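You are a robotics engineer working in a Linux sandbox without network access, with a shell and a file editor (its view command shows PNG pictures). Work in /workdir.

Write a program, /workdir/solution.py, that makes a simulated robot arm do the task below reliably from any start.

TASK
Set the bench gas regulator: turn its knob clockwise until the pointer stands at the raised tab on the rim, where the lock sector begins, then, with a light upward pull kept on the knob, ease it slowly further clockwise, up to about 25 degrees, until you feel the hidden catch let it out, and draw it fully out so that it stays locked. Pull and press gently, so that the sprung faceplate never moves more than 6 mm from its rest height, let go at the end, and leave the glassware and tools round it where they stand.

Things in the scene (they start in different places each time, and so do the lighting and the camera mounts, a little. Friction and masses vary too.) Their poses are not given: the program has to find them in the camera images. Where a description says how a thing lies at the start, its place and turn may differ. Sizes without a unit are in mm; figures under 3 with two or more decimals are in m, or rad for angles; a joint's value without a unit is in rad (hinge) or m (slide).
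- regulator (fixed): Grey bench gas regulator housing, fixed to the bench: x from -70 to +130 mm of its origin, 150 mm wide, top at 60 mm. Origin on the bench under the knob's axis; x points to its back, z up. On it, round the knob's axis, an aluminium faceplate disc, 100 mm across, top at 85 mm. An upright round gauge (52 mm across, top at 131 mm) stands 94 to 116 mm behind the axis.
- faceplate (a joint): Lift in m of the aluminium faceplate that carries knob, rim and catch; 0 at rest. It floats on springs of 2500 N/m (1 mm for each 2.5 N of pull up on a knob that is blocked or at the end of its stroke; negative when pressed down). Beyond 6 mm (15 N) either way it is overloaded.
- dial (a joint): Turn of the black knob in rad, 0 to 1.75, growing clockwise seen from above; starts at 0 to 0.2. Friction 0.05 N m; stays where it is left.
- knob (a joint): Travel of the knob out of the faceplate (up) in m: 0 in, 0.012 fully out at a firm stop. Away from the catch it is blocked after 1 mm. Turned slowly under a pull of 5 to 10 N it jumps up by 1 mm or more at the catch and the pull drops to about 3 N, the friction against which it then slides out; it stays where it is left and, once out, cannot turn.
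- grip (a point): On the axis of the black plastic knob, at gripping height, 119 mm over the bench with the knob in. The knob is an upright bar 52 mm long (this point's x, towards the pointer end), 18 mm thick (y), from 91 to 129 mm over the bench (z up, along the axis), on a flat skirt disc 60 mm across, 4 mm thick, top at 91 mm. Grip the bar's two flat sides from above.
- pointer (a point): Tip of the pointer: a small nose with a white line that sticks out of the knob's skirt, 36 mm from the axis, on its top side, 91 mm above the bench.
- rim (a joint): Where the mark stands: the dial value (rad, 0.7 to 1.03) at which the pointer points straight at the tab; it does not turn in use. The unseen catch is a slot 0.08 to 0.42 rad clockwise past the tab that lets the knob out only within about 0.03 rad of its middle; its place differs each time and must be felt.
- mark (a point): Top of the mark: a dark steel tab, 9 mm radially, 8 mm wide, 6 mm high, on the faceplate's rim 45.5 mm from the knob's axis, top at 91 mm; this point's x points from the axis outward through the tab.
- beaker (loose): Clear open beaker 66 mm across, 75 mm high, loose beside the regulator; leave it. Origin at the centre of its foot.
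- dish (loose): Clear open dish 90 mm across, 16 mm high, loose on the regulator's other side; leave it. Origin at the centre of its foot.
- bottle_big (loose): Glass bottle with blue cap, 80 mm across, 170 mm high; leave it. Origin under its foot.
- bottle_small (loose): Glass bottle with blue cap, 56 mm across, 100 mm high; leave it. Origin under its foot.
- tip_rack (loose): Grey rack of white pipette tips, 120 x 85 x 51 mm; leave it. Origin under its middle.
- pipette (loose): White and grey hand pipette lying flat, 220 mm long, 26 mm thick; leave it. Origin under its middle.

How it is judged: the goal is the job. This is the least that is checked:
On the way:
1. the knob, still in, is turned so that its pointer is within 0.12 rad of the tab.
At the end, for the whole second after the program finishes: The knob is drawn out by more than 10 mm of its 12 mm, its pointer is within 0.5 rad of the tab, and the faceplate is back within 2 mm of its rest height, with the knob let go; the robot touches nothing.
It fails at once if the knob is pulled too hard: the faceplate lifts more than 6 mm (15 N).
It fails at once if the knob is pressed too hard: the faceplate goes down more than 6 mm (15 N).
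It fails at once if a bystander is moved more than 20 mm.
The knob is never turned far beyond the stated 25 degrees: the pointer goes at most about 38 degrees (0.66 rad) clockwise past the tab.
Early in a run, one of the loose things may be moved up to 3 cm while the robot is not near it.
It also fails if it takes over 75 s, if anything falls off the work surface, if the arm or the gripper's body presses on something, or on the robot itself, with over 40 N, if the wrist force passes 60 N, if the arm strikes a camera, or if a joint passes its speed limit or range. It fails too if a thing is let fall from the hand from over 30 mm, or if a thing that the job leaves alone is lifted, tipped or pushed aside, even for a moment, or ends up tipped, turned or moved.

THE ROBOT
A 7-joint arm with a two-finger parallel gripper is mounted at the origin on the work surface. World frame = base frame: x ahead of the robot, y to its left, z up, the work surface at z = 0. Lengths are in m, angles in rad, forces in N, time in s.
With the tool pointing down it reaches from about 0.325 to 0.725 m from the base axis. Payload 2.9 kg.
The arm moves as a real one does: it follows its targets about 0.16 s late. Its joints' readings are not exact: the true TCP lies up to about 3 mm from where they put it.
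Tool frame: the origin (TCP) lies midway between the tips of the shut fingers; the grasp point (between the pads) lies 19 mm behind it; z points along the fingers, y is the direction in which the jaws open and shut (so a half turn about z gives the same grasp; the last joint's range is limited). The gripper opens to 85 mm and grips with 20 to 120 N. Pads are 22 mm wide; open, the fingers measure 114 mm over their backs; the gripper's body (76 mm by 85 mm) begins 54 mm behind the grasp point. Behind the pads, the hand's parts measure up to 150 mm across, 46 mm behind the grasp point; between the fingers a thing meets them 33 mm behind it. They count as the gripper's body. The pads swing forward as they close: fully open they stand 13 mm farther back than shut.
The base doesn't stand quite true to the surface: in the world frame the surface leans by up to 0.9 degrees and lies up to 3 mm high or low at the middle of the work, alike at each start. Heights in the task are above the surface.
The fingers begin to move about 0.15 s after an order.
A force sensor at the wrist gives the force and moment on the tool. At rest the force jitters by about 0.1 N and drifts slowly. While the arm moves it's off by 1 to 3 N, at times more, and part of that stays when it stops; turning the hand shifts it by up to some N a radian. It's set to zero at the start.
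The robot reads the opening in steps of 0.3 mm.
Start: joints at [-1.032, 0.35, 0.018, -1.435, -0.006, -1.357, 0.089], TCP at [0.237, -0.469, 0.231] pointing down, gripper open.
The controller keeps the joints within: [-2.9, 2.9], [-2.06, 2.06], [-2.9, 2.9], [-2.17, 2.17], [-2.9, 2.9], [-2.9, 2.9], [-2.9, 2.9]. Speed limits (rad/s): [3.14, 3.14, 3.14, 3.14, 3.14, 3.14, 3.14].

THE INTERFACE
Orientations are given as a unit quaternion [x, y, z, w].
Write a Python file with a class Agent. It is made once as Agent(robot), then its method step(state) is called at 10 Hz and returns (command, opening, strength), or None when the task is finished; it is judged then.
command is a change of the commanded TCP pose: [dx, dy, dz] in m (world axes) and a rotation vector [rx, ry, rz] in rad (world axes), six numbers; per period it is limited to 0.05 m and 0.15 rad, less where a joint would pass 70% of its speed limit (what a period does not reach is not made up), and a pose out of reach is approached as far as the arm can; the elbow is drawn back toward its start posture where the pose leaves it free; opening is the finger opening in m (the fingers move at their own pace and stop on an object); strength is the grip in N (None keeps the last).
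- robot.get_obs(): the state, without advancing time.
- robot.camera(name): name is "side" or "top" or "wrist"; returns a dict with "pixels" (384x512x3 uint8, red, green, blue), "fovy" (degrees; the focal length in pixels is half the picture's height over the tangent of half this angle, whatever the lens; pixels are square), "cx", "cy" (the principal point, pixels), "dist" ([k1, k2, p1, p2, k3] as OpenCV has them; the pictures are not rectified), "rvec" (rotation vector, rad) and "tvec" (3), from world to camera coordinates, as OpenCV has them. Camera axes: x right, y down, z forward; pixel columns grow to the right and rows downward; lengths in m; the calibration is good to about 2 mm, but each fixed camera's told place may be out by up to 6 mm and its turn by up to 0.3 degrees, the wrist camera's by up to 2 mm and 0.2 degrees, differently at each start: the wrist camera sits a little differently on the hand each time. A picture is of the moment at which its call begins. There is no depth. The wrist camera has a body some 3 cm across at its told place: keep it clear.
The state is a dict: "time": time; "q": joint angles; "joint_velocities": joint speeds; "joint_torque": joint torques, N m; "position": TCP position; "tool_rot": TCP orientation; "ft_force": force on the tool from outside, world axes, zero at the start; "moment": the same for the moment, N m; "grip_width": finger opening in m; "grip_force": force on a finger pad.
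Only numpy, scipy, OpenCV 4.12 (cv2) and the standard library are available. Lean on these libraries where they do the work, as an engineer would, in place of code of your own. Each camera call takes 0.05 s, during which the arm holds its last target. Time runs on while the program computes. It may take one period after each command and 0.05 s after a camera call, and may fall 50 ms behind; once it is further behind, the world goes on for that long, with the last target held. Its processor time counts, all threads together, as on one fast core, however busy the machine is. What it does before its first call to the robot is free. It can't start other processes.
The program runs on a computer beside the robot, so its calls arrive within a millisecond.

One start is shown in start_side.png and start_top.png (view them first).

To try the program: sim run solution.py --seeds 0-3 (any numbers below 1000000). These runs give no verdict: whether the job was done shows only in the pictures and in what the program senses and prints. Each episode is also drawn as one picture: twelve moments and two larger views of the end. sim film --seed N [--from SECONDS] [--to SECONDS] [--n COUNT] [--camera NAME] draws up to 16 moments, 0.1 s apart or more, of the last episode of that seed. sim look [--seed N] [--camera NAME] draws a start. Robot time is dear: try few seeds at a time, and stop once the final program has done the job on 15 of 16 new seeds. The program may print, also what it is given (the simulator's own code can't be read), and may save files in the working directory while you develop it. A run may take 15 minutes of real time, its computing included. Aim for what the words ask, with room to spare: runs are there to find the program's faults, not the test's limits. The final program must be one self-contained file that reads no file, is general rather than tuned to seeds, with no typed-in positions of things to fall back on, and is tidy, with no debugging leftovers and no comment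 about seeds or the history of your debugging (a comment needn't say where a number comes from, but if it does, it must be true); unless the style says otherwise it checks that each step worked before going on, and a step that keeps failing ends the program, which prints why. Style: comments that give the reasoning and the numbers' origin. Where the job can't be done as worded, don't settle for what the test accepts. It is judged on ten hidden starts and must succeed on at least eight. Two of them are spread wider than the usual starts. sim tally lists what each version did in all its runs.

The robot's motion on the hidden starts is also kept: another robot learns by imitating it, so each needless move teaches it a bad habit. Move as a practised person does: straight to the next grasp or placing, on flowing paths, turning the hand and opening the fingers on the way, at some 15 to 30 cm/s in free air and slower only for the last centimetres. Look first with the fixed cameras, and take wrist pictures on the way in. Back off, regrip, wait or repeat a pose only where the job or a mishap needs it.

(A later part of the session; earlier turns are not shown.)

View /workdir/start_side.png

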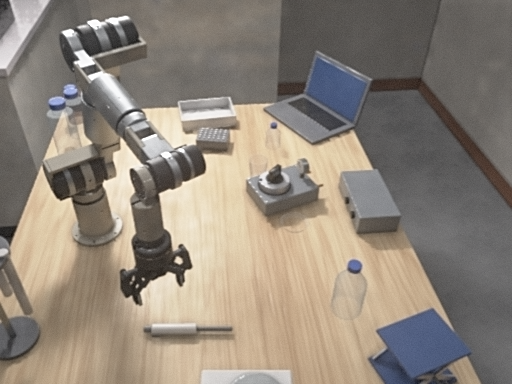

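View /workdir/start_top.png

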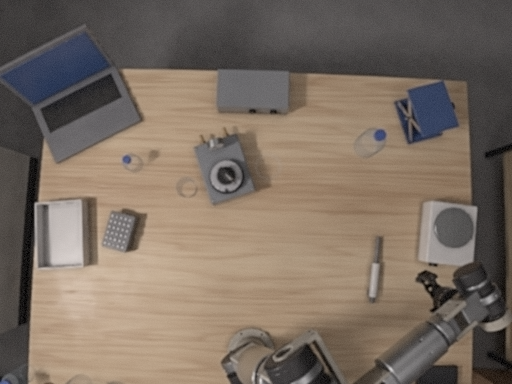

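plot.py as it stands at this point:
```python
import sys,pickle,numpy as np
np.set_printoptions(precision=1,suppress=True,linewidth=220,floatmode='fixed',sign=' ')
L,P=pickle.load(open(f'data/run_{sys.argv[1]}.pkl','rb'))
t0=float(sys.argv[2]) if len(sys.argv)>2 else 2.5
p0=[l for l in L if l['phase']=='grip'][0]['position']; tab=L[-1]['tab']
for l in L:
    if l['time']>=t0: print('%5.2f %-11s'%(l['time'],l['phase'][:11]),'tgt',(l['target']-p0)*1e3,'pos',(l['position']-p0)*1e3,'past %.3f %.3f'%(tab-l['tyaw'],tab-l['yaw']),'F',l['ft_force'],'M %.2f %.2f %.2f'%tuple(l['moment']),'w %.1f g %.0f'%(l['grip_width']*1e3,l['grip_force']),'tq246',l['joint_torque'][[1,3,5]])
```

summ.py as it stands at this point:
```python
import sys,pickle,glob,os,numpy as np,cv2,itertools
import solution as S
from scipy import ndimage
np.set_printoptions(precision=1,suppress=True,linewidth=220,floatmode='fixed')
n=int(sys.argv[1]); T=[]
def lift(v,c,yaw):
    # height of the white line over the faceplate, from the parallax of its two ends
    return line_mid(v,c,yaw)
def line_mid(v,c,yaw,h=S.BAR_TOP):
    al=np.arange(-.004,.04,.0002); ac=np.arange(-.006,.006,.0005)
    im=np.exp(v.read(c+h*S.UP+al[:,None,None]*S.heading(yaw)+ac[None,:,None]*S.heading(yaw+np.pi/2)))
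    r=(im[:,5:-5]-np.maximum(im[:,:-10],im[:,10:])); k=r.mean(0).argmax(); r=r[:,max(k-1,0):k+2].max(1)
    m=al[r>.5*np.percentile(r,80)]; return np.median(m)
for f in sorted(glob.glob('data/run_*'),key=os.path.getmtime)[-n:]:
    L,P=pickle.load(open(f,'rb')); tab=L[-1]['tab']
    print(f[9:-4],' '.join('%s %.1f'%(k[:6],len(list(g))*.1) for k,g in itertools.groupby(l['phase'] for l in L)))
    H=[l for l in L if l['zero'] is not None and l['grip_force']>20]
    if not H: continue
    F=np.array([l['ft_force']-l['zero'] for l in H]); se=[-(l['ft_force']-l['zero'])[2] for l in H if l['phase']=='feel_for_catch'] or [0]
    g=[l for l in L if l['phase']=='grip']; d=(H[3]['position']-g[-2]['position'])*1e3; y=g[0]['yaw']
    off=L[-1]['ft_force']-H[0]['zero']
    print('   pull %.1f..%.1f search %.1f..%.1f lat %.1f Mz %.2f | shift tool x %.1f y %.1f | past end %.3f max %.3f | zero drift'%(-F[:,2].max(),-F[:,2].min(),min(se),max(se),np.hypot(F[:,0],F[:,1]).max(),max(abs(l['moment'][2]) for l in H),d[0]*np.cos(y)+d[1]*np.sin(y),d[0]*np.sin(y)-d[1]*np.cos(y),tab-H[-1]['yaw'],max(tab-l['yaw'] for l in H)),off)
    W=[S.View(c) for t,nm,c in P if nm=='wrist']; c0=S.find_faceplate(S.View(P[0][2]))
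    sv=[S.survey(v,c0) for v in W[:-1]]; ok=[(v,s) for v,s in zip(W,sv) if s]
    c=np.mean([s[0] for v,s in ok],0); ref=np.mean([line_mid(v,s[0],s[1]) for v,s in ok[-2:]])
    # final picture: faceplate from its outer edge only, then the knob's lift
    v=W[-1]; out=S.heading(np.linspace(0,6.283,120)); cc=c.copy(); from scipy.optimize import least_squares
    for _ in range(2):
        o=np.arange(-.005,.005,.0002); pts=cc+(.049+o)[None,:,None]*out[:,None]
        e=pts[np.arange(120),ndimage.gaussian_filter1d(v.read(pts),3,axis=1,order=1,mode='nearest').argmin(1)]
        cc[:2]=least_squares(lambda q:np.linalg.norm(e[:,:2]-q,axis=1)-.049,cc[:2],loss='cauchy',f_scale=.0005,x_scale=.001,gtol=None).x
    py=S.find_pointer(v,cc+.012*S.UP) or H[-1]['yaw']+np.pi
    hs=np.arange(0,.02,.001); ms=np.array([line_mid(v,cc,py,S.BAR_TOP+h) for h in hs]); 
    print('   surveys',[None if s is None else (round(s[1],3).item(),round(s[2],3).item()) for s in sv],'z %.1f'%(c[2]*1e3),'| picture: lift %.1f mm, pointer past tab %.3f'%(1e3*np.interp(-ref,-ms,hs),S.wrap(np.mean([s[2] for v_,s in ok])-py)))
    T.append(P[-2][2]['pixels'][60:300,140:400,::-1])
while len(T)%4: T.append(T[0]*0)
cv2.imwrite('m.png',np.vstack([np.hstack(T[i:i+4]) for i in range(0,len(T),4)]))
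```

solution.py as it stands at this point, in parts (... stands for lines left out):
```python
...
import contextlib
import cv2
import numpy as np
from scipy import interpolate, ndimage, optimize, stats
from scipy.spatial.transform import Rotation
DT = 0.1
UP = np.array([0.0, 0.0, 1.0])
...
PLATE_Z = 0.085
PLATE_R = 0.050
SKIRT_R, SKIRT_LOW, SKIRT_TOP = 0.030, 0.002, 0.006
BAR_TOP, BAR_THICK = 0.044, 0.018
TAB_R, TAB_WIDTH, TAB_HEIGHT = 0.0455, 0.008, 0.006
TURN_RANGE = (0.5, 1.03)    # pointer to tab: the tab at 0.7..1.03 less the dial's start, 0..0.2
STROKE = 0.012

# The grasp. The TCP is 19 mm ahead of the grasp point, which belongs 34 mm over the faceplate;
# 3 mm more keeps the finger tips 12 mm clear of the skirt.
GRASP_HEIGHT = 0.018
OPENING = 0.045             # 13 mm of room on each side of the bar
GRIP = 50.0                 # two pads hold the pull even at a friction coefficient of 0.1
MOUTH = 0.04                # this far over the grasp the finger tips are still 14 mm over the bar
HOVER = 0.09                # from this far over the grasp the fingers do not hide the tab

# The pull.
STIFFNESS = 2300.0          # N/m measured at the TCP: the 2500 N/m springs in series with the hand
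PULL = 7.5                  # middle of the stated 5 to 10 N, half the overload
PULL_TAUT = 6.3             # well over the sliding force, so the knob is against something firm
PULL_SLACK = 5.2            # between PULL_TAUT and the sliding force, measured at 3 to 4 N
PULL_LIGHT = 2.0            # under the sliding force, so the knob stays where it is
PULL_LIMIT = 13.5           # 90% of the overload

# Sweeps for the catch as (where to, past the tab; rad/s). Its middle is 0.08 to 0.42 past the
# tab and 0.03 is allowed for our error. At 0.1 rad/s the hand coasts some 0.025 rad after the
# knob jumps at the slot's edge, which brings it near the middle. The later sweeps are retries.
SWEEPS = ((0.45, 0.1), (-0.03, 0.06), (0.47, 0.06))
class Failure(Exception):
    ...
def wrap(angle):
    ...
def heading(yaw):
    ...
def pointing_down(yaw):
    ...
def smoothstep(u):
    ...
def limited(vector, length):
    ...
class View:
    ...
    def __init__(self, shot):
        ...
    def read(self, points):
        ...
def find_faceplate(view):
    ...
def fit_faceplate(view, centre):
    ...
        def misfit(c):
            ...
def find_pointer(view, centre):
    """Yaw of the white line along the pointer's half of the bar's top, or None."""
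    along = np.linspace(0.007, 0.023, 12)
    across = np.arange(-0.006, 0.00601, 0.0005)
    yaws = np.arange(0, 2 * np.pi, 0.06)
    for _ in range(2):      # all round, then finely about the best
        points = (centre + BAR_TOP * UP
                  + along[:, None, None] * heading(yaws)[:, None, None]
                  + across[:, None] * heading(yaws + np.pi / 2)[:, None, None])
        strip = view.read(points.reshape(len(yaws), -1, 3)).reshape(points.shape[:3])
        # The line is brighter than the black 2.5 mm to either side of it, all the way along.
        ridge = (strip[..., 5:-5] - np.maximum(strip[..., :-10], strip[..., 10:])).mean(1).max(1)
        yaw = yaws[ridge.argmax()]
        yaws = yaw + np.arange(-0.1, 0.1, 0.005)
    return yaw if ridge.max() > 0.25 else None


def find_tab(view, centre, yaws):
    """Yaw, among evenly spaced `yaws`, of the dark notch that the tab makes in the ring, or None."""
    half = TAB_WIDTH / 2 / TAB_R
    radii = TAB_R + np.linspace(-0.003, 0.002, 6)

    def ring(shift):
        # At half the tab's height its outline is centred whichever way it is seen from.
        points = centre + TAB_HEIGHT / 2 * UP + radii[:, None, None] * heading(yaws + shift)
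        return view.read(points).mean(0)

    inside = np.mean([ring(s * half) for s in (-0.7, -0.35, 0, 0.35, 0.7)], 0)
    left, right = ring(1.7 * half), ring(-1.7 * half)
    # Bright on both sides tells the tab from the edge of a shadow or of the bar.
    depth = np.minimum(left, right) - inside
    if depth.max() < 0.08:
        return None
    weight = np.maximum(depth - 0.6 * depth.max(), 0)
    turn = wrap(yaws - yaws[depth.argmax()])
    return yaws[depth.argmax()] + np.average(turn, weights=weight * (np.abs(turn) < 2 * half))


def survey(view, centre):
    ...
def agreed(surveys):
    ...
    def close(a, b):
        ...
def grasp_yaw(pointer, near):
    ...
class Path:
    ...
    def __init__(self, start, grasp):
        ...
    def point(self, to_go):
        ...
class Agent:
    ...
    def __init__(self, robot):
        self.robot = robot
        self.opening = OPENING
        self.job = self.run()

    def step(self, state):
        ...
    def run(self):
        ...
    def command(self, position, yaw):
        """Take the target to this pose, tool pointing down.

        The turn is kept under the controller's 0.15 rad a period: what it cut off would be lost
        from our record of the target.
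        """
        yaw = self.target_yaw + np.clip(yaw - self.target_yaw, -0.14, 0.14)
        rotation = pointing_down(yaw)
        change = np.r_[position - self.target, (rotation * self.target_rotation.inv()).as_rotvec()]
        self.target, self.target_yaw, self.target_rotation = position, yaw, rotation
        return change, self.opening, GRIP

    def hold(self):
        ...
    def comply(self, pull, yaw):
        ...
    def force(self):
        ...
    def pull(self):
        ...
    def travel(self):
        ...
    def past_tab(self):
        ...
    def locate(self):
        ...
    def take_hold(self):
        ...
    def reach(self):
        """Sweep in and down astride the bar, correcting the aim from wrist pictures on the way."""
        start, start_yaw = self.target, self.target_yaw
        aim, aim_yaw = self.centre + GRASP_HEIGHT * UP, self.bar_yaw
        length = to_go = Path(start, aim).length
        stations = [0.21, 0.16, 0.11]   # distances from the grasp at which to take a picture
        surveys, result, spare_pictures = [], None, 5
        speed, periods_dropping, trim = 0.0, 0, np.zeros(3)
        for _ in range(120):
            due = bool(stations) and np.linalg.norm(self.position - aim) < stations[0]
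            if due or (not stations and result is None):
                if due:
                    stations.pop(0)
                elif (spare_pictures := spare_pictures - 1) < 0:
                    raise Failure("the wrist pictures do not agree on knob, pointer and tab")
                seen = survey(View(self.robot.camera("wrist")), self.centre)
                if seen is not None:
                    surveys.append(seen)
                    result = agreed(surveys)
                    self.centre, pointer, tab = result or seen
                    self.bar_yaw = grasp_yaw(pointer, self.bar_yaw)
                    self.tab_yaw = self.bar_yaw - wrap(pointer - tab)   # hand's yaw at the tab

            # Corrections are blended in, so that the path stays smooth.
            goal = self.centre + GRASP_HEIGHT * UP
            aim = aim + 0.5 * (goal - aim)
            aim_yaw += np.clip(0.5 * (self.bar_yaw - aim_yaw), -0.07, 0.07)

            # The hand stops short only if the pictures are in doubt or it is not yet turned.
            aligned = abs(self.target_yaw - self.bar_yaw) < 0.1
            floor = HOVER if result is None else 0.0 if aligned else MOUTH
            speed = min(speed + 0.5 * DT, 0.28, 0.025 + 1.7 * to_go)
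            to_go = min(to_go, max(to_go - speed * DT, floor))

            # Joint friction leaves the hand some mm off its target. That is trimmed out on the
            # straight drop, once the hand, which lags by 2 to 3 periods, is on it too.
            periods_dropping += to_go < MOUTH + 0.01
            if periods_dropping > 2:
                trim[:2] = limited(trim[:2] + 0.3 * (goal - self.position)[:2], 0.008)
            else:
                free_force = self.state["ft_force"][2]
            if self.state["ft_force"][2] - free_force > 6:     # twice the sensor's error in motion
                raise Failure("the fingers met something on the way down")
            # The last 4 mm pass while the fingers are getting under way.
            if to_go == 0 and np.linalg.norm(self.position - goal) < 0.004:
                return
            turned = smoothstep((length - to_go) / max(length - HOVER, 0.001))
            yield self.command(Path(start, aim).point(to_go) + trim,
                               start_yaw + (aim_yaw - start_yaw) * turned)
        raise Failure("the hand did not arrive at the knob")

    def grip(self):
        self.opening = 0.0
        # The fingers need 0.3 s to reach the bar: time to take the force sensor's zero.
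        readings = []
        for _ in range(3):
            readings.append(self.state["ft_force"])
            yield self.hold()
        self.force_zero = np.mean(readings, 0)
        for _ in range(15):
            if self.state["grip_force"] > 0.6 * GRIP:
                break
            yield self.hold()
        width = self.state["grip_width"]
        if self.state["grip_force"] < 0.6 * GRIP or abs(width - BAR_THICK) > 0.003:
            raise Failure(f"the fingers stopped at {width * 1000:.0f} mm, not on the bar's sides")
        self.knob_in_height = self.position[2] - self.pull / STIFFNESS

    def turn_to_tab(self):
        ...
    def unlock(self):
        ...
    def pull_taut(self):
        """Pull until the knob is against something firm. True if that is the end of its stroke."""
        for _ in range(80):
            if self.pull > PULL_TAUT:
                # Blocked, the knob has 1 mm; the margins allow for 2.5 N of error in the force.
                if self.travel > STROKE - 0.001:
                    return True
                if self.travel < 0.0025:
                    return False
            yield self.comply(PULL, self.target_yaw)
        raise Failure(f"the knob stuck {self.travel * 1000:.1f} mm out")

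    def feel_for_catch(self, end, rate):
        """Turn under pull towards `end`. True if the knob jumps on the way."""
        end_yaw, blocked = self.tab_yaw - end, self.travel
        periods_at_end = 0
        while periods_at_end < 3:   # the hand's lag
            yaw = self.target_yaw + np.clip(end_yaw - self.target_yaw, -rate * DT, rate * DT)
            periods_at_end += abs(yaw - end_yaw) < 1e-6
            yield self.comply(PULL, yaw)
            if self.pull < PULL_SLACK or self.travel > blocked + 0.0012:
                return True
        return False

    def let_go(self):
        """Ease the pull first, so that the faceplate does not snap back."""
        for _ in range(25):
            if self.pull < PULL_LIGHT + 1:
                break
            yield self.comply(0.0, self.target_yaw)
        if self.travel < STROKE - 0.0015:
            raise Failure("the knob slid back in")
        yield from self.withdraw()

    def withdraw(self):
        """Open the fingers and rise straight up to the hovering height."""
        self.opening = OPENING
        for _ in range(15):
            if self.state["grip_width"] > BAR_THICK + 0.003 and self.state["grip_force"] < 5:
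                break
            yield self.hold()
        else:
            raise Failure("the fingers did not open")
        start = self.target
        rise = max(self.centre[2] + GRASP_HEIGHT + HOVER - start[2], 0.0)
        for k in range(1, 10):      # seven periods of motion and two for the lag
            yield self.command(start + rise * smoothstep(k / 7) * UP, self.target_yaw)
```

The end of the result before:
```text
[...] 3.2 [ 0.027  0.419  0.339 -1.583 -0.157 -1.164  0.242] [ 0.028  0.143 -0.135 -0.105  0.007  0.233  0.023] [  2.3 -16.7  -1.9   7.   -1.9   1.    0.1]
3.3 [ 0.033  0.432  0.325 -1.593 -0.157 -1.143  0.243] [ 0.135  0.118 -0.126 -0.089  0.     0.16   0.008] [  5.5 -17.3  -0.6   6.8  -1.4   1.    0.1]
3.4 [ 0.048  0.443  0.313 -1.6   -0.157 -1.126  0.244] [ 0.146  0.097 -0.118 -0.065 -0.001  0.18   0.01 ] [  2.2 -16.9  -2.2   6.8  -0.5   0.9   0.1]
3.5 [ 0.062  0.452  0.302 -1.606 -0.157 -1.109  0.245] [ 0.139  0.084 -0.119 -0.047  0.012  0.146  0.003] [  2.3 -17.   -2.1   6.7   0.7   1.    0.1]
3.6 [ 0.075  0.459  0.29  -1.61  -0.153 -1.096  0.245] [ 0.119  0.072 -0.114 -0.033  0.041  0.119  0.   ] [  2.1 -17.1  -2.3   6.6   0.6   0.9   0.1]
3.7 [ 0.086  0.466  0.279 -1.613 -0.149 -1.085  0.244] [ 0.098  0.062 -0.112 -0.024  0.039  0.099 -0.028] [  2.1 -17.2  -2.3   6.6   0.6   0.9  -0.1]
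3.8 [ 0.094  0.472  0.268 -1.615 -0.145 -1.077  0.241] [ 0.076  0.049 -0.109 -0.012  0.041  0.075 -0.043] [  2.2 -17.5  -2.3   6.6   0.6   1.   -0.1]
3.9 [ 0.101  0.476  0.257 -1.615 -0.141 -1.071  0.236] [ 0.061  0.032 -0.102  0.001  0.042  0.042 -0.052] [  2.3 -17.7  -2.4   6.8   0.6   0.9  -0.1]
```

```bash
cd /workdir; python3 - <<'E'
s=open('solution.py').read()
def rep(a,b):
    global s
    assert a in s,a
    s=s.replace(a,b)
rep("OPENING = 0.045             # 13 mm of room on each side of the bar","OPENING = 0.060             # 21 mm of room each side; the hand was seen to sway 7 mm on the drop")
rep("PULL = 7.5                  # middle of the stated 5 to 10 N, half the overload","PULL = 7.0                  # within the stated 5 to 10 N, under half the overload")
rep("PULL_TAUT = 6.3 ","PULL_TAUT = 6.0 ")
rep("PULL_SLACK = 5.2 ","PULL_SLACK = 5.0 ")
rep("speed, periods_dropping, trim = 0.0, 0, np.zeros(3)","speed, trim, free_force = 0.0, np.zeros(3), self.state[\"ft_force\"][2]")
rep('''            # Joint friction leaves the hand some mm off its target. That is trimmed out on the
            # straight drop, once the hand, which lags by 2 to 3 periods, is on it too.
            periods_dropping += to_go < MOUTH + 0.01
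            if periods_dropping > 2:
                trim[:2] = limited(trim[:2] + 0.3 * (goal - self.position)[:2], 0.008)
            else:
                free_force = self.state["ft_force"][2]
            if self.state["ft_force"][2] - free_force > 6:     # twice the sensor's error in motion
''','''            # The hand settles some mm beside its target. That is trimmed out in the last 2 cm,
            # when the sway from braking has passed.
            height = self.position[2] - goal[2]
            if height < 0.02:
                trim[:2] = limited(trim[:2] + 0.2 * (goal - self.position)[:2], 0.006)
            if height > MOUTH:
                free_force = self.state["ft_force"][2]
            elif self.state["ft_force"][2] - free_force > 6:    # twice the sensor's error in motion
''')
rep('''        # The fingers need 0.3 s to reach the bar: time to take the force sensor's zero.
        readings = []
        for _ in range(3):''','''        # The fingers need 0.4 s to reach the bar: time to take the force sensor's zero.
        readings = []
        for _ in range(4):''')
rep('''            yield self.comply(PULL, yaw)
''','''            # The turn moves the whole arm a little, and while a joint sticks the hand creeps up.
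            # Asking for less by more than the excess frees that joint sooner.
            yield self.comply(PULL - 1.5 * np.clip(self.pull - PULL, 0, 3), yaw)
''')
rep("if self.pull < PULL_LIGHT + 1:","if self.pull < 4:       # the rest goes while the fingers are getting under way")
rep("# Blocked, the knob has 1 mm; the margins allow for 2.5 N of error in the force.","# Blocked, the knob has 1 mm. A margin of 1 mm allows 2.3 N of error in the force.")
open('solution.py','w').write(s)
E
cat solution.py logwrap.py > dev.py; sim run dev.py --seeds 3-7 | grep -v drawn; python3 summ.py 5
```

```text
seed 3: ran (15.1 s)
  peaks (forces smoothed over 0.04 s; joint_speed as a share of its limit): {'wrist_N': 9.78, 'joint_speed': 0.39}
  printed:
    Done: the knob is fully out and let go.
    log 0.0101_0.4883
seed 4: ran (14.9 s)
  peaks (forces smoothed over 0.04 s; joint_speed as a share of its limit): {'wrist_N': 10.38, 'joint_speed': 0.25}
  printed:
    Done: the knob is fully out and let go.
    log 0.0095_0.5114
seed 5: ran (14.3 s)
  peaks (forces smoothed over 0.04 s; joint_speed as a share of its limit): {'wrist_N': 9.56, 'joint_speed': 0.25}
  printed:
    Done: the knob is fully out and let go.
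    log 0.0052_0.4971
seed 6: ran (13.7 s)
  peaks (forces smoothed over 0.04 s; joint_speed as a share of its limit): {'wrist_N': 9.96, 'joint_speed': 0.58}
  printed:
    Done: the knob is fully out and let go.
    log -0.0142_0.5105
seed 7: ran (14.9 s)
  peaks (forces smoothed over 0.04 s; joint_speed as a share of its limit): {'wrist_N': 11.36, 'joint_speed': 0.24}
  printed:
    Done: the knob is fully out and let go.
    log 0.0049_0.5047
5 run
-0.0142_0.5105 reach 3.1 grip 0.5 turn_t 1.3 pull_t 1.1 feel_f 1.1 pull_t 2.7 let_go 1.2 withdr 1.1 run 0.1
   pull 0.0..8.9 search 6.2..8.9 lat 5.8 Mz 0.09 | shift tool x 0.1 y 0.5 | past end 0.109 max 0.113 | zero drift [0.2 0.2 0.5]
   surveys [(3.53, 2.787), (3.525, 2.782), (3.55, 2.789)] z 84.9 | picture: lift 13.2 mm, pointer past tab 0.126
0.0052_0.4971 reach 3.4 grip 0.5 turn_t 1.4 pull_t 1.2 feel_f 1.7 pull_t 2.3 let_go 1.1 withdr 1.1 run 0.1
   pull -0.0..9.3 search 6.3..9.3 lat 6.3 Mz 0.11 | shift tool x 0.2 y 0.8 | past end 0.168 max 0.172 | zero drift [0.0 0.2 0.1]
   surveys [(3.465, 2.611), (3.44, 2.611), (3.44, 2.625)] z 80.5 | picture: lift 13.3 mm, pointer past tab 0.160
0.0095_0.5114 reach 3.7 grip 0.5 turn_t 1.3 pull_t 1.2 feel_f 2.4 pull_t 2.2 let_go 0.9 withdr 1.1 run 0.1
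   pull -0.7..9.9 search 6.4..9.9 lat 6.6 Mz 0.12 | shift tool x 1.3 y -0.3 | past end 0.239 max 0.241 | zero drift [-0.4  0.0  0.3]
   surveys [(3.31, 2.535), (3.315, 2.532), (3.28, 2.532)] z 79.4 | picture: lift 12.2 mm, pointer past tab 0.238
0.0101_0.4883 reach 3.3 grip 0.5 turn_t 1.2 pull_t 1.3 feel_f 2.6 pull_t 2.3 let_go 1.2 withdr 1.1 run 0.1
   pull 0.2..9.7 search 6.1..9.7 lat 5.8 Mz 0.11 | shift tool x 0.1 y 1.3 | past end 0.259 max 0.260 | zero drift [0.2 0.0 0.3]
   surveys [(3.685, 2.981), (3.68, 2.975), (3.68, 2.992)] z 82.4 | picture: lift 14.3 mm, pointer past tab 0.248
0.0049_0.5047 reach 3.5 grip 0.5 turn_t 1.5 pull_t 1.2 feel_f 2.5 pull_t 1.9 let_go 1.1 withdr 1.1 run 0.1
   pull 0.1..9.9 search 6.2..9.9 lat 6.9 Mz 0.11 | shift tool x 0.7 y 2.1 | past end 0.248 max 0.253 | zero drift [0.3 0.2 0.4]
   surveys [(3.53, 2.676), (3.53, 2.67), (3.535, 2.683)] z 81.3 | picture: lift 14.4 mm, pointer past tab 0.227
```

```bash
cd /workdir; python3 - <<'E'
s=open('solution.py').read()
def rep(a,b):
    global s
    assert a in s,a
    s=s.replace(a,b)
rep('''        stations = [0.21''','''        # Slower on a short way with a big turn, so that the turn (1.1 rad/s) is done on arrival.
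        cruise = np.clip(1.1 * (length - HOVER) / max(abs(aim_yaw - start_yaw), 0.1), 0.15, 0.28)
        stations = [0.21''')
rep("            speed = min(speed + 0.5 * DT, 0.28, 0.025 + 1.7 * to_go)","            speed = min(speed + 0.5 * DT, cruise, 0.025 + 1.7 * to_go)  # speed up, cruise, brake")
open('solution.py','w').write(s)
E
cat > inject.py <<'E'

_B0 = Agent
class Agent(_B0):
    _n = 0
    def grip(self):
        yield from super().grip()
        self._n += 1
        if self._n == 1: raise Failure("injected")
        self.tab_yaw -= 0.15
E
cat solution.py inject.py logwrap.py > dev.py; sim run dev.py --seeds 6 | grep -v drawn; python3 summ.py 1;  python3 plot.py -0.0142_0.5105 3.3 | head -45 | cut -c1-140
```

```text
seed 6: ran (14.55 s)
  peaks (forces smoothed over 0.04 s; joint_speed as a share of its limit): {'wrist_N': 7.83, 'joint_speed': 0.58}
  printed:
    No hold: injected.
    Done: the knob is fully out and let go.
    log -0.0142_0.5105
1 run
-0.0142_0.5105 reach 3.1 grip 0.5 withdr 1.1 reach 1.3 grip 0.5 turn_t 1.5 pull_t 2.8 let_go 0.9 withdr 1.1 run 0.1
   pull -1.3..6.9 search 0.0..0.0 lat 4.8 Mz 0.16 | shift tool x -0.4 y 0.2 | past end -0.003 max -0.003 | zero drift [0.3 0.5 0.0]
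   surveys [(3.53, 2.787), (3.525, 2.782), (3.55, 2.789), (3.54, 2.789), (3.545, 2.793), (3.505, 2.795)] z 84.0 | picture: lift 12.7 mm, pointer past tab 0.144
 3.30 grip        tgt [ 2.2  1.4 -2.7] pos [ 0.0  0.0  0.0] past -0.893 -0.896 F [-0.5 -0.3 -0.2] M -0.01 0.02 -0.00 w 60.0 g 0 tq246 [-14.5
 3.40 grip        tgt [ 2.2  1.4 -2.7] pos [-0.2  0.6 -1.7] past -0.893 -0.896 F [-0.6 -0.1  0.1] M 0.00 0.03 -0.02 w 60.0 g 0 tq246 [-14.4 
 3.50 grip        tgt [ 2.2  1.4 -2.7] pos [-0.9  1.0 -2.7] past -0.893 -0.896 F [-0.3 -0.3 -0.0] M -0.00 0.01 -0.02 w 54.1 g 0 tq246 [-14.2
 3.60 grip        tgt [ 2.2  1.4 -2.7] pos [-1.8  1.1 -3.5] past -0.893 -0.896 F [-0.4 -0.3  0.0] M -0.00 0.02 -0.02 w 39.2 g 0 tq246 [-14.2
 3.70 grip        tgt [ 2.2  1.4 -2.7] pos [-2.3  1.2 -3.7] past -0.893 -0.896 F [-0.9 -0.2 -0.2] M 0.00 0.03 -0.02 w 24.4 g 0 tq246 [-14.3 
 3.80 withdraw    tgt [ 2.2  1.4 -2.7] pos [-1.7  0.6 -3.2] past -0.893 -0.885 F [-1.4 -1.4 -0.0] M -0.12 0.22 -0.04 w 16.9 g 53 tq246 [-14.
 3.90 withdraw    tgt [ 2.2  1.4 -2.7] pos [-1.6  0.6 -3.1] past -0.893 -0.888 F [-2.4 -1.4 -0.4] M -0.07 0.49 -0.05 w 16.9 g 53 tq246 [-14.
 4.00 withdraw    tgt [ 2.2  1.4  2.3] pos [-0.4  0.8 -2.8] past -0.893 -0.891 F [-0.5 -0.4 -0.0] M -0.02 0.00 -0.01 w 22.9 g 0 tq246 [-14.9
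 4.10 withdraw    tgt [  2.2   1.4  15.1] pos [ 1.3  2.9 -1.8] past -0.893 -0.896 F [-0.8 -0.5 -0.0] M -0.01 0.03 -0.01 w 37.7 g 0 tq246 [-1
 4.20 withdraw    tgt [  2.2   1.4  32.7] pos [ 1.9  5.4  0.2] past -0.893 -0.902 F [-0.3  0.1 -0.4] M 0.02 0.01 -0.01 w 52.6 g 0 tq246 [-35
 4.30 withdraw    tgt [  2.2   1.4  51.9] pos [ 0.8  5.3  8.1] past -0.893 -0.902 F [-0.9  0.5 -0.4] M 0.01 0.03 -0.01 w 60.0 g 0 tq246 [-36
 4.40 withdraw    tgt [  2.2   1.4  69.4] pos [  1.2   3.5  23.2] past -0.893 -0.899 F [-0.2  0.7 -0.5] M 0.02 0.01 -0.02 w 60.0 g 0 tq246 [
 4.50 withdraw    tgt [  2.2   1.4  82.3] pos [  1.3   1.4  40.5] past -0.893 -0.895 F [-0.4 -1.2 -0.1] M -0.04 0.00 -0.02 w 60.0 g 0 tq246 
 4.60 withdraw    tgt [  2.2   1.4  87.3] pos [  1.6   1.5  57.7] past -0.893 -0.895 F [-0.9 -0.7  0.6] M -0.03 0.01 -0.03 w 60.0 g 0 tq246 
 4.70 withdraw    tgt [  2.2   1.4  87.3] pos [  1.8   1.8  71.9] past -0.893 -0.896 F [-0.7 -0.3  1.0] M 0.01 0.00 -0.01 w 60.0 g 0 tq246 [
 4.80 withdraw    tgt [  2.2   1.4  87.3] pos [  1.4   1.6  80.7] past -0.893 -0.896 F [-0.3 -0.2  0.7] M -0.01 0.01 -0.01 w 60.0 g 0 tq246 
 4.90 reach       tgt [  1.5   0.9  86.2] pos [  0.9   1.3  84.7] past -0.894 -0.896 F [-0.7  0.2 -0.0] M 0.01 0.03 -0.03 w 60.0 g 0 tq246 [
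 5.05 reach       tgt [  0.8   0.9  75.8] pos [  0.4   1.2  86.6] past -0.898 -0.896 F [-0.8 -0.1  0.1] M 0.00 0.04 -0.02 w 60.0 g 0 tq246 [
 5.20 reach       tgt [  0.6   1.0  60.6] pos [  0.0   0.9  86.7] past -0.893 -0.897 F [-2.1 -0.2 -0.0] M 0.01 0.11 -0.03 w 60.0 g 0 tq246 [
 5.35 reach       tgt [  0.5   1.0  46.9] pos [  1.7   0.5  82.0] past -0.890 -0.899 F [-0.5 -0.0  1.0] M 0.01 0.04 -0.03 w 60.0 g 0 tq246 [
 5.45 reach       tgt [  0.5   1.0  35.6] pos [  0.6   0.8  70.3] past -0.889 -0.898 F [-0.2 -0.2  0.5] M 0.02 0.03 -0.03 w 60.0 g 0 tq246 [
 5.55 reach       tgt [  0.5   1.1  26.2] pos [-0.2  0.9 56.7] past -0.888 -0.896 F [-0.5 -0.5  0.9] M -0.00 0.04 -0.00 w 60.0 g 0 tq246 [-1
 5.65 reach       tgt [  0.5   1.1  18.5] pos [-0.5  0.9 44.2] past -0.888 -0.894 F [-0.4  0.2  0.1] M -0.01 0.02 -0.01 w 60.0 g 0 tq246 [-1
 5.75 reach       tgt [  0.4   1.1  12.0] pos [-0.8  0.9 33.3] past -0.888 -0.892 F [-1.3  0.1  0.3] M -0.00 0.03 -0.04 w 60.0 g 0 tq246 [-1
 5.85 reach       tgt [ 0.4  1.1  6.7] pos [-1.0  0.8 24.3] past -0.888 -0.892 F [-0.8 -0.4 -0.1] M 0.00 0.03 -0.01 w 60.0 g 0 tq246 [-14.2 
 5.95 reach       tgt [ 0.4  1.1  2.3] pos [-1.1  0.9 16.8] past -0.888 -0.891 F [-0.5  0.2  0.1] M 0.01 0.02 -0.02 w 60.0 g 0 tq246 [-14.3 
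 6.05 reach       tgt [ 0.8  1.1 -1.4] pos [-1.2  0.9 10.7] past -0.888 -0.890 F [-0.6  0.0  0.3] M -0.00 0.02 -0.01 w 60.0 g 0 tq246 [-14.4
 6.15 reach       tgt [ 1.1  1.2 -4.5] pos [-1.2  0.9  5.6] past -0.888 -0.890 F [-0.6  0.1  0.1] M 0.00 0.01 -0.02 w 60.0 g 0 tq246 [-14.5 
 6.25 reach       tgt [ 1.4  1.2 -4.7] pos [-1.0  0.9  1.5] past -0.888 -0.890 F [-0.6  0.2  0.6] M -0.00 0.02 -0.02 w 60.0 g 0 tq246 [-14.6
 6.35 grip        tgt [ 1.4  1.2 -4.7] pos [-0.8  1.0 -1.8] past -0.888 -0.890 F [-0.7  0.2 -0.0] M -0.01 0.01 -0.01 w 60.0 g 0 tq246 [-15.0
 6.45 grip        tgt [ 1.4  1.2 -4.7] pos [-0.6  0.9 -3.3] past -0.888 -0.890 F [-0.8 -0.3 -0.0] M 0.00 0.03 -0.03 w 60.0 g 0 tq246 [-14.8 
 6.55 grip        tgt [ 1.4  1.2 -4.7] pos [-0.6  1.0 -3.9] past -0.888 -0.890 F [-0.9 -0.4 -0.1] M -0.01 0.02 -0.03 w 54.1 g 0 tq246 [-14.7
 6.65 grip        tgt [ 1.4  1.2 -4.7] pos [-0.8  1.0 -4.3] past -0.888 -0.891 F [-0.9 -0.3 -0.3] M 0.01 0.03 -0.03 w 39.2 g 0 tq246 [-14.7 
 6.75 grip        tgt [ 1.4  1.2 -4.7] pos [-1.1  1.0 -4.6] past -0.888 -0.891 F [-0.6 -0.0 -0.2] M 0.01 0.03 -0.02 w 24.4 g 0 tq246 [-14.7 
 6.85 turn_to_tab tgt [ 1.4  1.2 -3.8] pos [-1.1  0.7 -4.7] past -0.876 -0.890 F [-0.0 -0.7  0.9] M -0.02 0.04 -0.05 w 17.2 g 53 tq246 [-14.
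 6.95 turn_to_tab tgt [ 1.4  1.2 -3.5] pos [-1.1  0.7 -4.8] past -0.844 -0.889 F [-0.1 -0.8  1.2] M 0.01 -0.01 -0.01 w 17.2 g 53 tq246 [-14.
 7.05 turn_to_tab tgt [ 1.4  1.1 -3.5] pos [-1.1  0.7 -4.8] past -0.795 -0.889 F [-0.4 -0.8  0.9] M -0.02 0.07 -0.01 w 17.2 g 53 tq246 [-14.
 7.15 turn_to_tab tgt [ 1.5  1.1 -3.4] pos [-1.1  0.8 -4.3] past -0.732 -0.864 F [-0.4 -1.3  0.1] M -0.07 0.08 0.03 w 17.2 g 53 tq246 [-14.7
 7.25 turn_to_tab tgt [ 1.5  1.1 -3.5] pos [-1.1  0.8 -4.1] past -0.657 -0.824 F [-0.5 -1.0 -0.7] M -0.05 0.08 0.04 w 17.2 g 53 tq246 [-14.9
 7.35 turn_to_tab tgt [ 1.5  1.1 -3.3] pos [-1.1  0.9 -4.1] past -0.575 -0.769 F [-0.7 -0.8 -0.2] M -0.02 0.08 0.03 w 17.2 g 53 tq246 [-15.0
 7.45 turn_to_tab tgt [ 1.5  1.1 -3.3] pos [-1.1  1.0 -4.1] past -0.488 -0.703 F [-0.6 -0.6 -0.4] M -0.00 0.05 0.03 w 17.2 g 53 tq246 [-15.1
 7.55 turn_to_tab tgt [ 1.5  1.0 -3.4] pos [-1.1  1.1 -4.0] past -0.399 -0.626 F [-0.7 -0.8 -0.9] M 0.01 0.05 0.05 w 17.2 g 53 tq246 [-15.1 
 7.65 turn_to_tab tgt [ 1.5  1.0 -3.4] pos [-1.1  1.3 -4.0] past -0.312 -0.544 F [-0.4 -0.2 -0.8] M 0.03 0.06 0.05 w 17.2 g 53 tq246 [-15.2 
 7.75 turn_to_tab tgt [ 1.5  1.0 -3.4] pos [-1.0  1.4 -4.1] past -0.230 -0.458 F [-0.3 -0.2 -0.5] M 0.05 0.02 0.05 w 17.2 g 53 tq246 [-15.2 
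 7.85 turn_to_tab tgt [ 1.5  1.1 -3.3] pos [-1.0  1.5 -4.1] past -0.156 -0.372 F [-0.7  0.2 -0.1] M 0.09 0.03 0.05 w 17.2 g 53 tq246 [-15.2
```

```bash
cd /workdir; python3 - <<'E'
import pickle,numpy as np
np.set_printoptions(precision=2,suppress=True,linewidth=200)
L,P=pickle.load(open('data/run_-0.0142_0.5105.pkl','rb'))
for a,l in zip(L,L[1:30]): print(round(l['time'],2),l['position'],'v %.2f'%(np.linalg.norm(l['position']-a['position'])/(l['time']-a['time'])),'%.2f %.2f'%(l['tyaw'],l['yaw']),l['joint_velocities'])
E
cat > inject.py <<'E'

_B0 = Agent
class Agent(_B0):
    def turn_to_tab(self):
        self.tab_yaw -= 0.28
        yield from super().turn_to_tab()
        self.tab_yaw += 0.28
E
cat solution.py inject.py logwrap.py > dev.py; sim run dev.py --seeds 5 | grep -v drawn; python3 summ.py 1
```

```text
0.15 [ 0.24 -0.47  0.23] v 0.00 -1.10 -1.11 [ 0.02 -0.02 -0.   -0.   -0.01 -0.    0.05]
0.25 [ 0.24 -0.47  0.23] v 0.03 -1.09 -1.11 [ 0.12 -0.07 -0.   -0.06 -0.05 -0.01  0.1 ]
0.35 [ 0.24 -0.46  0.23] v 0.08 -1.06 -1.10 [ 0.18 -0.12  0.   -0.19 -0.03  0.05  0.13]
0.45 [ 0.25 -0.45  0.23] v 0.12 -1.00 -1.09 [ 0.24 -0.18  0.01 -0.25 -0.03  0.06  0.12]
0.55 [ 0.26 -0.43  0.23] v 0.17 -0.92 -1.07 [ 0.31 -0.23  0.1  -0.31 -0.02  0.07  0.04]
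0.65 [ 0.27 -0.41  0.23] v 0.23 -0.81 -1.02 [ 0.35 -0.26  0.14 -0.34 -0.03  0.08 -0.09]
0.75 [ 0.28 -0.39  0.23] v 0.26 -0.70 -0.95 [ 0.37 -0.27  0.19 -0.33 -0.03  0.07 -0.25]
0.85 [ 0.3  -0.37  0.23] v 0.27 -0.57 -0.86 [ 0.37 -0.25  0.22 -0.31 -0.03  0.06 -0.4 ]
0.95 [ 0.31 -0.35  0.23] v 0.28 -0.44 -0.75 [ 0.38 -0.22  0.24 -0.27 -0.03  0.06 -0.52]
1.05 [ 0.33 -0.32  0.23] v 0.28 -0.30 -0.63 [ 0.38 -0.18  0.25 -0.23 -0.03  0.05 -0.62]
1.15 [ 0.34 -0.3   0.23] v 0.28 -0.16 -0.50 [ 0.38 -0.15  0.26 -0.19 -0.02  0.04 -0.68]
1.25 [ 0.36 -0.27  0.23] v 0.28 -0.03 -0.37 [ 0.39 -0.1   0.26 -0.14 -0.02  0.04 -0.71]
1.35 [ 0.37 -0.25  0.23] v 0.28 0.09 -0.23 [ 0.4  -0.06  0.26 -0.1  -0.03  0.04 -0.69]
1.45 [ 0.39 -0.23  0.23] v 0.28 0.20 -0.10 [ 0.4  -0.02  0.25 -0.06 -0.03  0.04 -0.64]
1.55 [ 0.4  -0.2   0.23] v 0.28 0.29 0.03 [ 0.41 -0.    0.24 -0.02 -0.04  0.04 -0.56]
1.65 [ 0.42 -0.18  0.23] v 0.28 0.34 0.14 [ 0.42  0.04  0.22  0.   -0.06  0.06 -0.42]
1.8 [ 0.43 -0.14  0.22] v 0.26 0.38 0.28 [ 0.39  0.12  0.17  0.01 -0.03  0.04 -0.1 ]
1.95 [ 0.45 -0.12  0.22] v 0.19 0.39 0.34 [ 0.32  0.17  0.04  0.07 -0.08  0.09  0.11]
2.05 [ 0.46 -0.11  0.21] v 0.17 0.39 0.36 [ 0.27  0.22  0.09  0.05 -0.09  0.13  0.23]
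2.15 [ 0.47 -0.09  0.2 ] v 0.20 0.39 0.38 [ 0.38  0.24  0.05  0.01 -0.07  0.22  0.3 ]
2.3 [ 0.48 -0.07  0.19] v 0.21 0.39 0.40 [ 0.22  0.2   0.11  0.01 -0.06  0.2   0.21]
2.4 [ 0.49 -0.06  0.18] v 0.18 0.39 0.41 [ 0.18  0.2  -0.08 -0.06 -0.07  0.28  0.14]
2.5 [ 0.49 -0.06  0.16] v 0.14 0.39 0.40 [ 0.15  0.18 -0.16 -0.14 -0.03  0.28  0.08]
2.6 [ 0.49 -0.06  0.15] v 0.13 0.39 0.40 [ 0.13  0.15 -0.19 -0.13 -0.01  0.26  0.03]
2.7 [ 0.49 -0.06  0.14] v 0.11 0.39 0.39 [ 0.05  0.13 -0.12 -0.11  0.    0.23  0.01]
2.8 [ 0.49 -0.06  0.13] v 0.09 0.39 0.39 [ 0.1   0.11 -0.14 -0.08 -0.02  0.18 -0.  ]
2.9 [ 0.49 -0.06  0.12] v 0.07 0.39 0.39 [ 0.13  0.09 -0.11 -0.06 -0.    0.16  0.  ]
3.0 [ 0.49 -0.06  0.12] v 0.06 0.39 0.39 [ 0.12  0.08 -0.12 -0.05  0.    0.13 -0.02]
3.1 [ 0.49 -0.06  0.11] v 0.05 0.39 0.40 [ 0.11  0.07 -0.11 -0.03  0.    0.11 -0.02]
seed 5: ran (19.1 s)
  peaks (forces smoothed over 0.04 s; joint_speed as a share of its limit): {'wrist_N': 9.68, 'joint_speed': 0.25}
  printed:
    Done: the knob is fully out and let go.
    log 0.0052_0.4971
1 run
0.0052_0.4971 reach 3.4 grip 0.5 turn_t 1.9 pull_t 0.9 feel_f 6.2 pull_t 2.2 let_go 1.3 withdr 1.1 run 0.1
   pull -0.0..8.6 search 5.9..8.6 lat 6.3 Mz 0.14 | shift tool x 0.2 y 0.8 | past end 0.188 max 0.445 | zero drift [-0.0  0.0 -0.1]
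   surveys [(3.465, 2.611), (3.44, 2.611), (3.44, 2.625)] z 80.5 | picture: lift 13.4 mm, pointer past tab 0.190
```

```bash
cd /workdir; python3 - <<'E'
import pickle,numpy as np
np.set_printoptions(precision=2,suppress=True,linewidth=200)
for k in('-0.0142_0.5105','0.0101_0.4883'):
  L,P=pickle.load(open(f'data/run_{k}.pkl','rb'))
  for l in sorted(L,key=lambda l:-abs(l['joint_velocities']).max())[:2]: print(l['time'],l['phase'],l['joint_velocities'])
s=open('solution.py').read()
def rep(a,b):
    global s
    assert a in s,a
    s=s.replace(a,b)
rep("GRIP = 50.0  ","TOUCH = 20.0                # the gripper's least force, for meeting the bar without a jolt\nGRIP = 50.0  ")
rep("        self.opening = OPENING\n        self.job","        self.opening, self.strength = OPENING, TOUCH\n        self.job")
rep("return change, self.opening, GRIP","return change, self.opening, self.strength")
rep("        self.opening = 0.0\n","        self.opening, self.strength = 0.0, TOUCH\n")
rep("> 0.6 * GRIP","> 0.6 * TOUCH"); rep("< 0.6 * GRIP","< 0.6 * TOUCH")
rep("        self.knob_in_height = self.position","        self.strength = GRIP\n        self.knob_in_height = self.position")
open('solution.py','w').write(s)
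E
cat solution.py logwrap.py > dev.py; sim run dev.py --seeds 6 | grep -v drawn; python3 summ.py 1; python3 plot.py -0.0142_0.5105 3.3 | head -12
```

```text
7.75 turn_to_tab [ 0.12  0.04 -0.16  0.04  0.08 -0.01  0.81]
7.85 turn_to_tab [ 0.12  0.04 -0.15  0.04  0.08 -0.01  0.8 ]
4.8 turn_to_tab [ 0.15  0.03 -0.2   0.05  0.1  -0.01  0.76]
4.7 turn_to_tab [ 0.16  0.03 -0.21  0.05  0.1  -0.01  0.76]
seed 6: ran (13.6 s)
  peaks (forces smoothed over 0.04 s; joint_speed as a share of its limit): {'wrist_N': 9.97, 'joint_speed': 0.57}
  printed:
    Done: the knob is fully out and let go.
    log -0.0142_0.5105
1 run
-0.0142_0.5105 reach 3.1 grip 0.5 turn_t 1.3 pull_t 1.1 feel_f 1.0 pull_t 2.7 let_go 1.2 withdr 1.1 run 0.1
   pull 0.2..8.9 search 6.2..8.9 lat 5.8 Mz 0.09 | shift tool x 0.1 y 0.5 | past end 0.100 max 0.103 | zero drift [-0.1 -0.1  0.3]
   surveys [(3.53, 2.787), (3.525, 2.782), (3.55, 2.789)] z 84.9 | picture: lift 13.3 mm, pointer past tab 0.086
 3.30 grip        tgt [ 2.2  1.4 -2.7] pos [ 0.0  0.0  0.0] past -0.749 -0.753 F [-0.5 -0.3 -0.2] M -0.01 0.02 -0.00 w 60.0 g 0 tq246 [-14.5   6.4   1.0]
 3.40 grip        tgt [ 2.2  1.4 -2.7] pos [-0.2  0.6 -1.7] past -0.749 -0.753 F [-0.6 -0.1  0.1] M 0.00 0.03 -0.02 w 60.0 g 0 tq246 [-14.4   8.3   0.9]
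 3.50 grip        tgt [ 2.2  1.4 -2.7] pos [-0.9  1.0 -2.7] past -0.749 -0.753 F [-0.3 -0.3 -0.0] M -0.00 0.01 -0.02 w 54.1 g 0 tq246 [-14.2  11.2   0.9]
 3.60 grip        tgt [ 2.2  1.4 -2.7] pos [-1.8  1.1 -3.5] past -0.749 -0.753 F [-0.4 -0.3  0.0] M -0.00 0.02 -0.02 w 39.2 g 0 tq246 [-14.2  14.9   0.9]
 3.70 grip        tgt [ 2.2  1.4 -2.7] pos [-2.3  1.2 -3.7] past -0.749 -0.752 F [-0.9 -0.2 -0.2] M 0.00 0.03 -0.02 w 24.4 g 0 tq246 [-14.3  15.7   1.0]
 3.80 turn_to_tab tgt [ 2.2  1.3 -2.5] pos [-1.7  0.6 -3.2] past -0.736 -0.742 F [-1.3 -1.4 -0.2] M -0.11 0.21 -0.04 w 17.5 g 28 tq246 [-14.5  15.9   1.1]
 3.90 turn_to_tab tgt [ 2.1  1.3 -2.4] pos [-1.6  0.6 -3.1] past -0.701 -0.742 F [-2.5 -1.4 -0.4] M -0.06 0.51 -0.05 w 16.9 g 57 tq246 [-14.7  16.8   1.4]
 4.00 turn_to_tab tgt [ 2.0  1.3 -2.4] pos [-1.5  0.6 -3.0] past -0.648 -0.741 F [-3.8 -1.3 -0.6] M -0.06 0.80 -0.01 w 16.9 g 57 tq246 [-14.9  17.7   1.6]
 4.10 turn_to_tab tgt [ 1.9  1.2 -2.4] pos [-1.5  0.7 -2.9] past -0.580 -0.720 F [-5.2 -1.6 -0.7] M -0.07 1.09 0.03 w 16.9 g 57 tq246 [-15.1  18.6   1.7]
 4.20 turn_to_tab tgt [ 1.7  1.2 -2.3] pos [-1.4  0.8 -2.9] past -0.502 -0.676 F [-5.3 -1.0 -0.7] M -0.04 1.18 0.03 w 16.9 g 57 tq246 [-15.2  18.9   1.5]
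 4.30 turn_to_tab tgt [ 1.6  1.2 -2.2] pos [-1.5  0.9 -2.9] past -0.418 -0.618 F [-6.2 -0.6 -0.2] M -0.02 1.27 0.03 w 16.9 g 57 tq246 [-15.3  19.1   1.2]
 4.40 turn_to_tab tgt [ 1.4  1.2 -2.3] pos [-1.5  1.0 -3.0] past -0.331 -0.547 F [-6.1 -0.1 -0.7] M 0.04 1.34 0.02 w 16.9 g 57 tq246 [-15.4  19.3   0.8]
```

```bash
cd /workdir; python3 - <<'E'
s=open('solution.py').read()
def rep(a,b):
    global s
    assert a in s,a
    s=s.replace(a,b)
rep("TOUCH = 20.0                # the gripper's least force, for meeting the bar without a jolt\n","")
rep("self.opening, self.strength = OPENING, TOUCH","self.opening = OPENING")
rep("return change, self.opening, self.strength","return change, self.opening, GRIP")
rep("        self.strength = GRIP\n","")
s=s.replace("0.6 * TOUCH","0.6 * GRIP")
a=s.index("    def grip(self):"); b=s.index("        for _ in range(15):\n            if self.state[\"grip_force\"] >")
s=s[:a]+'''    def grip(self):
        # The fingers need 0.4 s to come near the bar: time to take the force sensor's zero.
        self.opening = BAR_THICK + 0.004
        readings = []
        for _ in range(3):
            readings.append(self.state["ft_force"])
            yield self.hold()
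        self.force_zero = np.mean(readings, 0)
        # At their full pace the pads' edges would strike a slightly skewed bar and jerk the
        # wrist round, so the last millimetres are closed one at a time.
        for gap in (0.002, 0.001, 0.0, -0.001):
            self.opening = BAR_THICK + gap
            yield self.hold()
        self.opening = 0.0
'''+s[b:]
a=s.index("    along = np.linspace(0.007"); b=s.index("def find_tab")
s=s[:a]+'''    along = np.linspace(0.008, 0.022, 24)
    across = np.arange(-0.006, 0.00601, 0.0005)

    def strips(yaws):
        points = (centre + BAR_TOP * UP
                  + along[:, None, None] * heading(yaws)[:, None, None]
                  + across[:, None] * heading(yaws + np.pi / 2)[:, None, None])
        return view.read(points.reshape(len(yaws), -1, 3)).reshape(points.shape[:3])

    yaws = np.arange(0, 2 * np.pi, 0.05)
    all_round = strips(yaws)
    # The line is brighter than the black 2.5 mm to either side of it, all the way along.
    ridge = (all_round[..., 5:-5] - np.maximum(all_round[..., :-10], all_round[..., 10:])).mean(1)
    best, place = np.unravel_index(ridge.argmax(), ridge.shape)
    if ridge[best, place] < 0.25:
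        return None
    # The slope of the line's middle across the strip is the rest of the angle. Unlike its place,
    # the slope does not depend on the centre being right.
    window = slice(place, place + 11)
    light = np.exp(all_round[best, :, window])
    light = np.maximum(light - light.mean(1, keepdims=True), 1e-6)
    middle = light @ across[window] / light.sum(1)
    return yaws[best] + np.arctan(np.polyfit(along, middle, 1)[0])


'''+s[b:]
open('solution.py','w').write(s)
E
cat > a.py <<'E'
import numpy as np,pickle,glob
import solution as S
np.set_printoptions(precision=3,suppress=True,linewidth=200)
for f in sorted(glob.glob('data/p1_*')):
    top,side,pics,log,c,tab=pickle.load(open(f,'rb')); c=S.find_faceplate(S.View(top))
    print(np.array([(S.survey(S.View(p),c) or [0,np.nan])[1] for p,st in pics]))
for f in sorted(glob.glob('data/run_*')):
    L,P=pickle.load(open(f,'rb')); c=S.find_faceplate(S.View(P[0][2]))
    print(f,np.array([(S.survey(S.View(p),c) or [0,np.nan])[1] for t,n,p in P[1:4]]))
E
python3 a.py
cat > inject.py <<'E'

_fp = find_pointer
def find_pointer(v, c):
    y = _fp(v, c)
    return None if y is None else y + 0.07
E
cat solution.py inject.py logwrap.py > dev.py; sim run dev.py --seeds 6 | grep -v drawn; python3 summ.py 1; python3 plot.py -0.0142_0.5105 3.3 | head -14
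```

```text
[3.223 3.226 3.22  3.207 3.226 3.226 3.224]
[3.671 3.675 3.677 3.679 3.676 3.676 3.677]
[3.995 3.997 3.994 4.009 3.994 3.996 3.994]
[  nan 3.351 3.349 3.351 3.355 3.351 3.353]
data/run_-0.0015_0.5097.pkl [3.228 3.239 3.235]
data/run_-0.0131_0.5120.pkl [3.35  3.354 3.348]
data/run_-0.0142_0.5105.pkl [3.519 3.515 3.521]
data/run_0.0049_0.5047.pkl [3.521 3.522 3.525]
data/run_0.0052_0.4971.pkl [3.451 3.447 3.447]
data/run_0.0095_0.5114.pkl [3.296 3.302 3.312]
data/run_0.0101_0.4883.pkl [3.676 3.675 3.681]
data/run_0.0197_0.5055.pkl [3.999 4.007 3.999]
seed 6: ran (13.0 s)
  peaks (forces smoothed over 0.04 s; joint_speed as a share of its limit): {'wrist_N': 8.95, 'joint_speed': 0.31}
  printed:
    Done: the knob is fully out and let go.
    log -0.0142_0.5105
1 run
-0.0142_0.5105 reach 3.1 grip 0.8 turn_t 1.4 pull_t 1.0 feel_f 0.8 pull_t 2.3 let_go 0.9 withdr 1.1 run 0.1
   pull 0.3..8.6 search 6.1..8.6 lat 6.5 Mz 0.08 | shift tool x 0.3 y 0.0 | past end 0.079 max 0.081 | zero drift [0.0 0.1 0.2]
   surveys [(3.519, 2.787), (3.517, 2.781), (3.527, 2.797)] z 85.0 | picture: lift 12.5 mm, pointer past tab 0.108
 3.30 grip        tgt [ 2.2  1.3 -2.7] pos [ 0.0  0.0  0.0] past -0.803 -0.806 F [-0.5 -0.3 -0.2] M -0.01 0.02 -0.00 w 60.0 g 0 tq246 [-14.5   6.4   1.0]
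 3.40 grip        tgt [ 2.2  1.3 -2.7] pos [-0.2  0.6 -1.7] past -0.803 -0.806 F [-0.6 -0.1  0.1] M 0.00 0.03 -0.02 w 60.0 g 0 tq246 [-14.3   8.4   0.9]
 3.50 grip        tgt [ 2.2  1.3 -2.7] pos [-0.9  0.9 -2.7] past -0.803 -0.806 F [-0.3 -0.3 -0.0] M -0.00 0.01 -0.02 w 54.1 g 0 tq246 [-14.1  11.3   0.9]
 3.60 grip        tgt [ 2.2  1.3 -2.7] pos [-1.8  1.1 -3.5] past -0.803 -0.806 F [-0.4 -0.3  0.0] M -0.00 0.02 -0.02 w 39.2 g 0 tq246 [-14.1  15.0   0.9]
 3.70 grip        tgt [ 2.2  1.3 -2.7] pos [-2.3  1.1 -3.7] past -0.803 -0.806 F [-0.9 -0.2 -0.2] M -0.00 0.03 -0.03 w 24.4 g 0 tq246 [-14.2  15.7   1.0]
 3.80 grip        tgt [ 2.2  1.3 -2.7] pos [-1.3  0.8 -3.1] past -0.803 -0.795 F [-0.7 -0.5 -0.1] M -0.07 0.04 -0.02 w 20.2 g 0 tq246 [-14.3  15.5   1.0]
 3.90 grip        tgt [ 2.2  1.3 -2.7] pos [-0.9  0.7 -2.8] past -0.803 -0.797 F [-1.1 -0.8 -0.4] M -0.06 0.13 -0.05 w 19.0 g 5 tq246 [-14.3  15.8   1.1]
 4.00 grip        tgt [ 2.2  1.3 -2.7] pos [-0.8  0.7 -2.8] past -0.803 -0.799 F [-1.9 -0.8 -0.4] M -0.07 0.33 -0.07 w 18.4 g 17 tq246 [-14.5  16.4   1.2]
 4.10 turn_to_tab tgt [ 2.2  1.3 -2.2] pos [-0.8  0.7 -2.7] past -0.791 -0.801 F [-2.7 -1.0 -0.4] M -0.09 0.50 -0.07 w 17.8 g 35 tq246 [-14.6  16.8   1.4]
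 4.20 turn_to_tab tgt [ 2.1  1.3 -2.0] pos [-0.7  0.7 -2.6] past -0.758 -0.801 F [-3.2 -1.0 -0.4] M -0.09 0.66 -0.05 w 17.2 g 49 tq246 [-14.8  17.3   1.5]
 4.30 turn_to_tab tgt [ 2.0  1.2 -1.9] pos [-0.7  0.8 -2.5] past -0.708 -0.800 F [-4.3 -1.1 -0.7] M -0.11 0.87 -0.02 w 17.2 g 49 tq246 [-15.0  18.1   1.4]
 4.40 turn_to_tab tgt [ 1.8  1.2 -2.0] pos [-0.6  0.8 -2.3] past -0.644 -0.778 F [-5.1 -0.8 -1.2] M -0.11 1.06 0.02 w 17.2 g 48 tq246 [-15.3  18.7   1.2]
 4.50 turn_to_tab tgt [ 1.7  1.2 -1.9] pos [-0.6  0.9 -2.2] past -0.569 -0.737 F [-5.6 -1.6 -1.2] M -0.11 1.16 0.02 w 17.2 g 48 tq246 [-15.4  19.1   0.9]
 4.60 turn_to_tab tgt [ 1.5  1.1 -1.7] pos [-0.6  0.9 -2.3] past -0.487 -0.681 F [-6.3 -1.4 -0.7] M -0.11 1.20 0.02 w 17.2 g 48 tq246 [-15.5  19.2   0.6]
```

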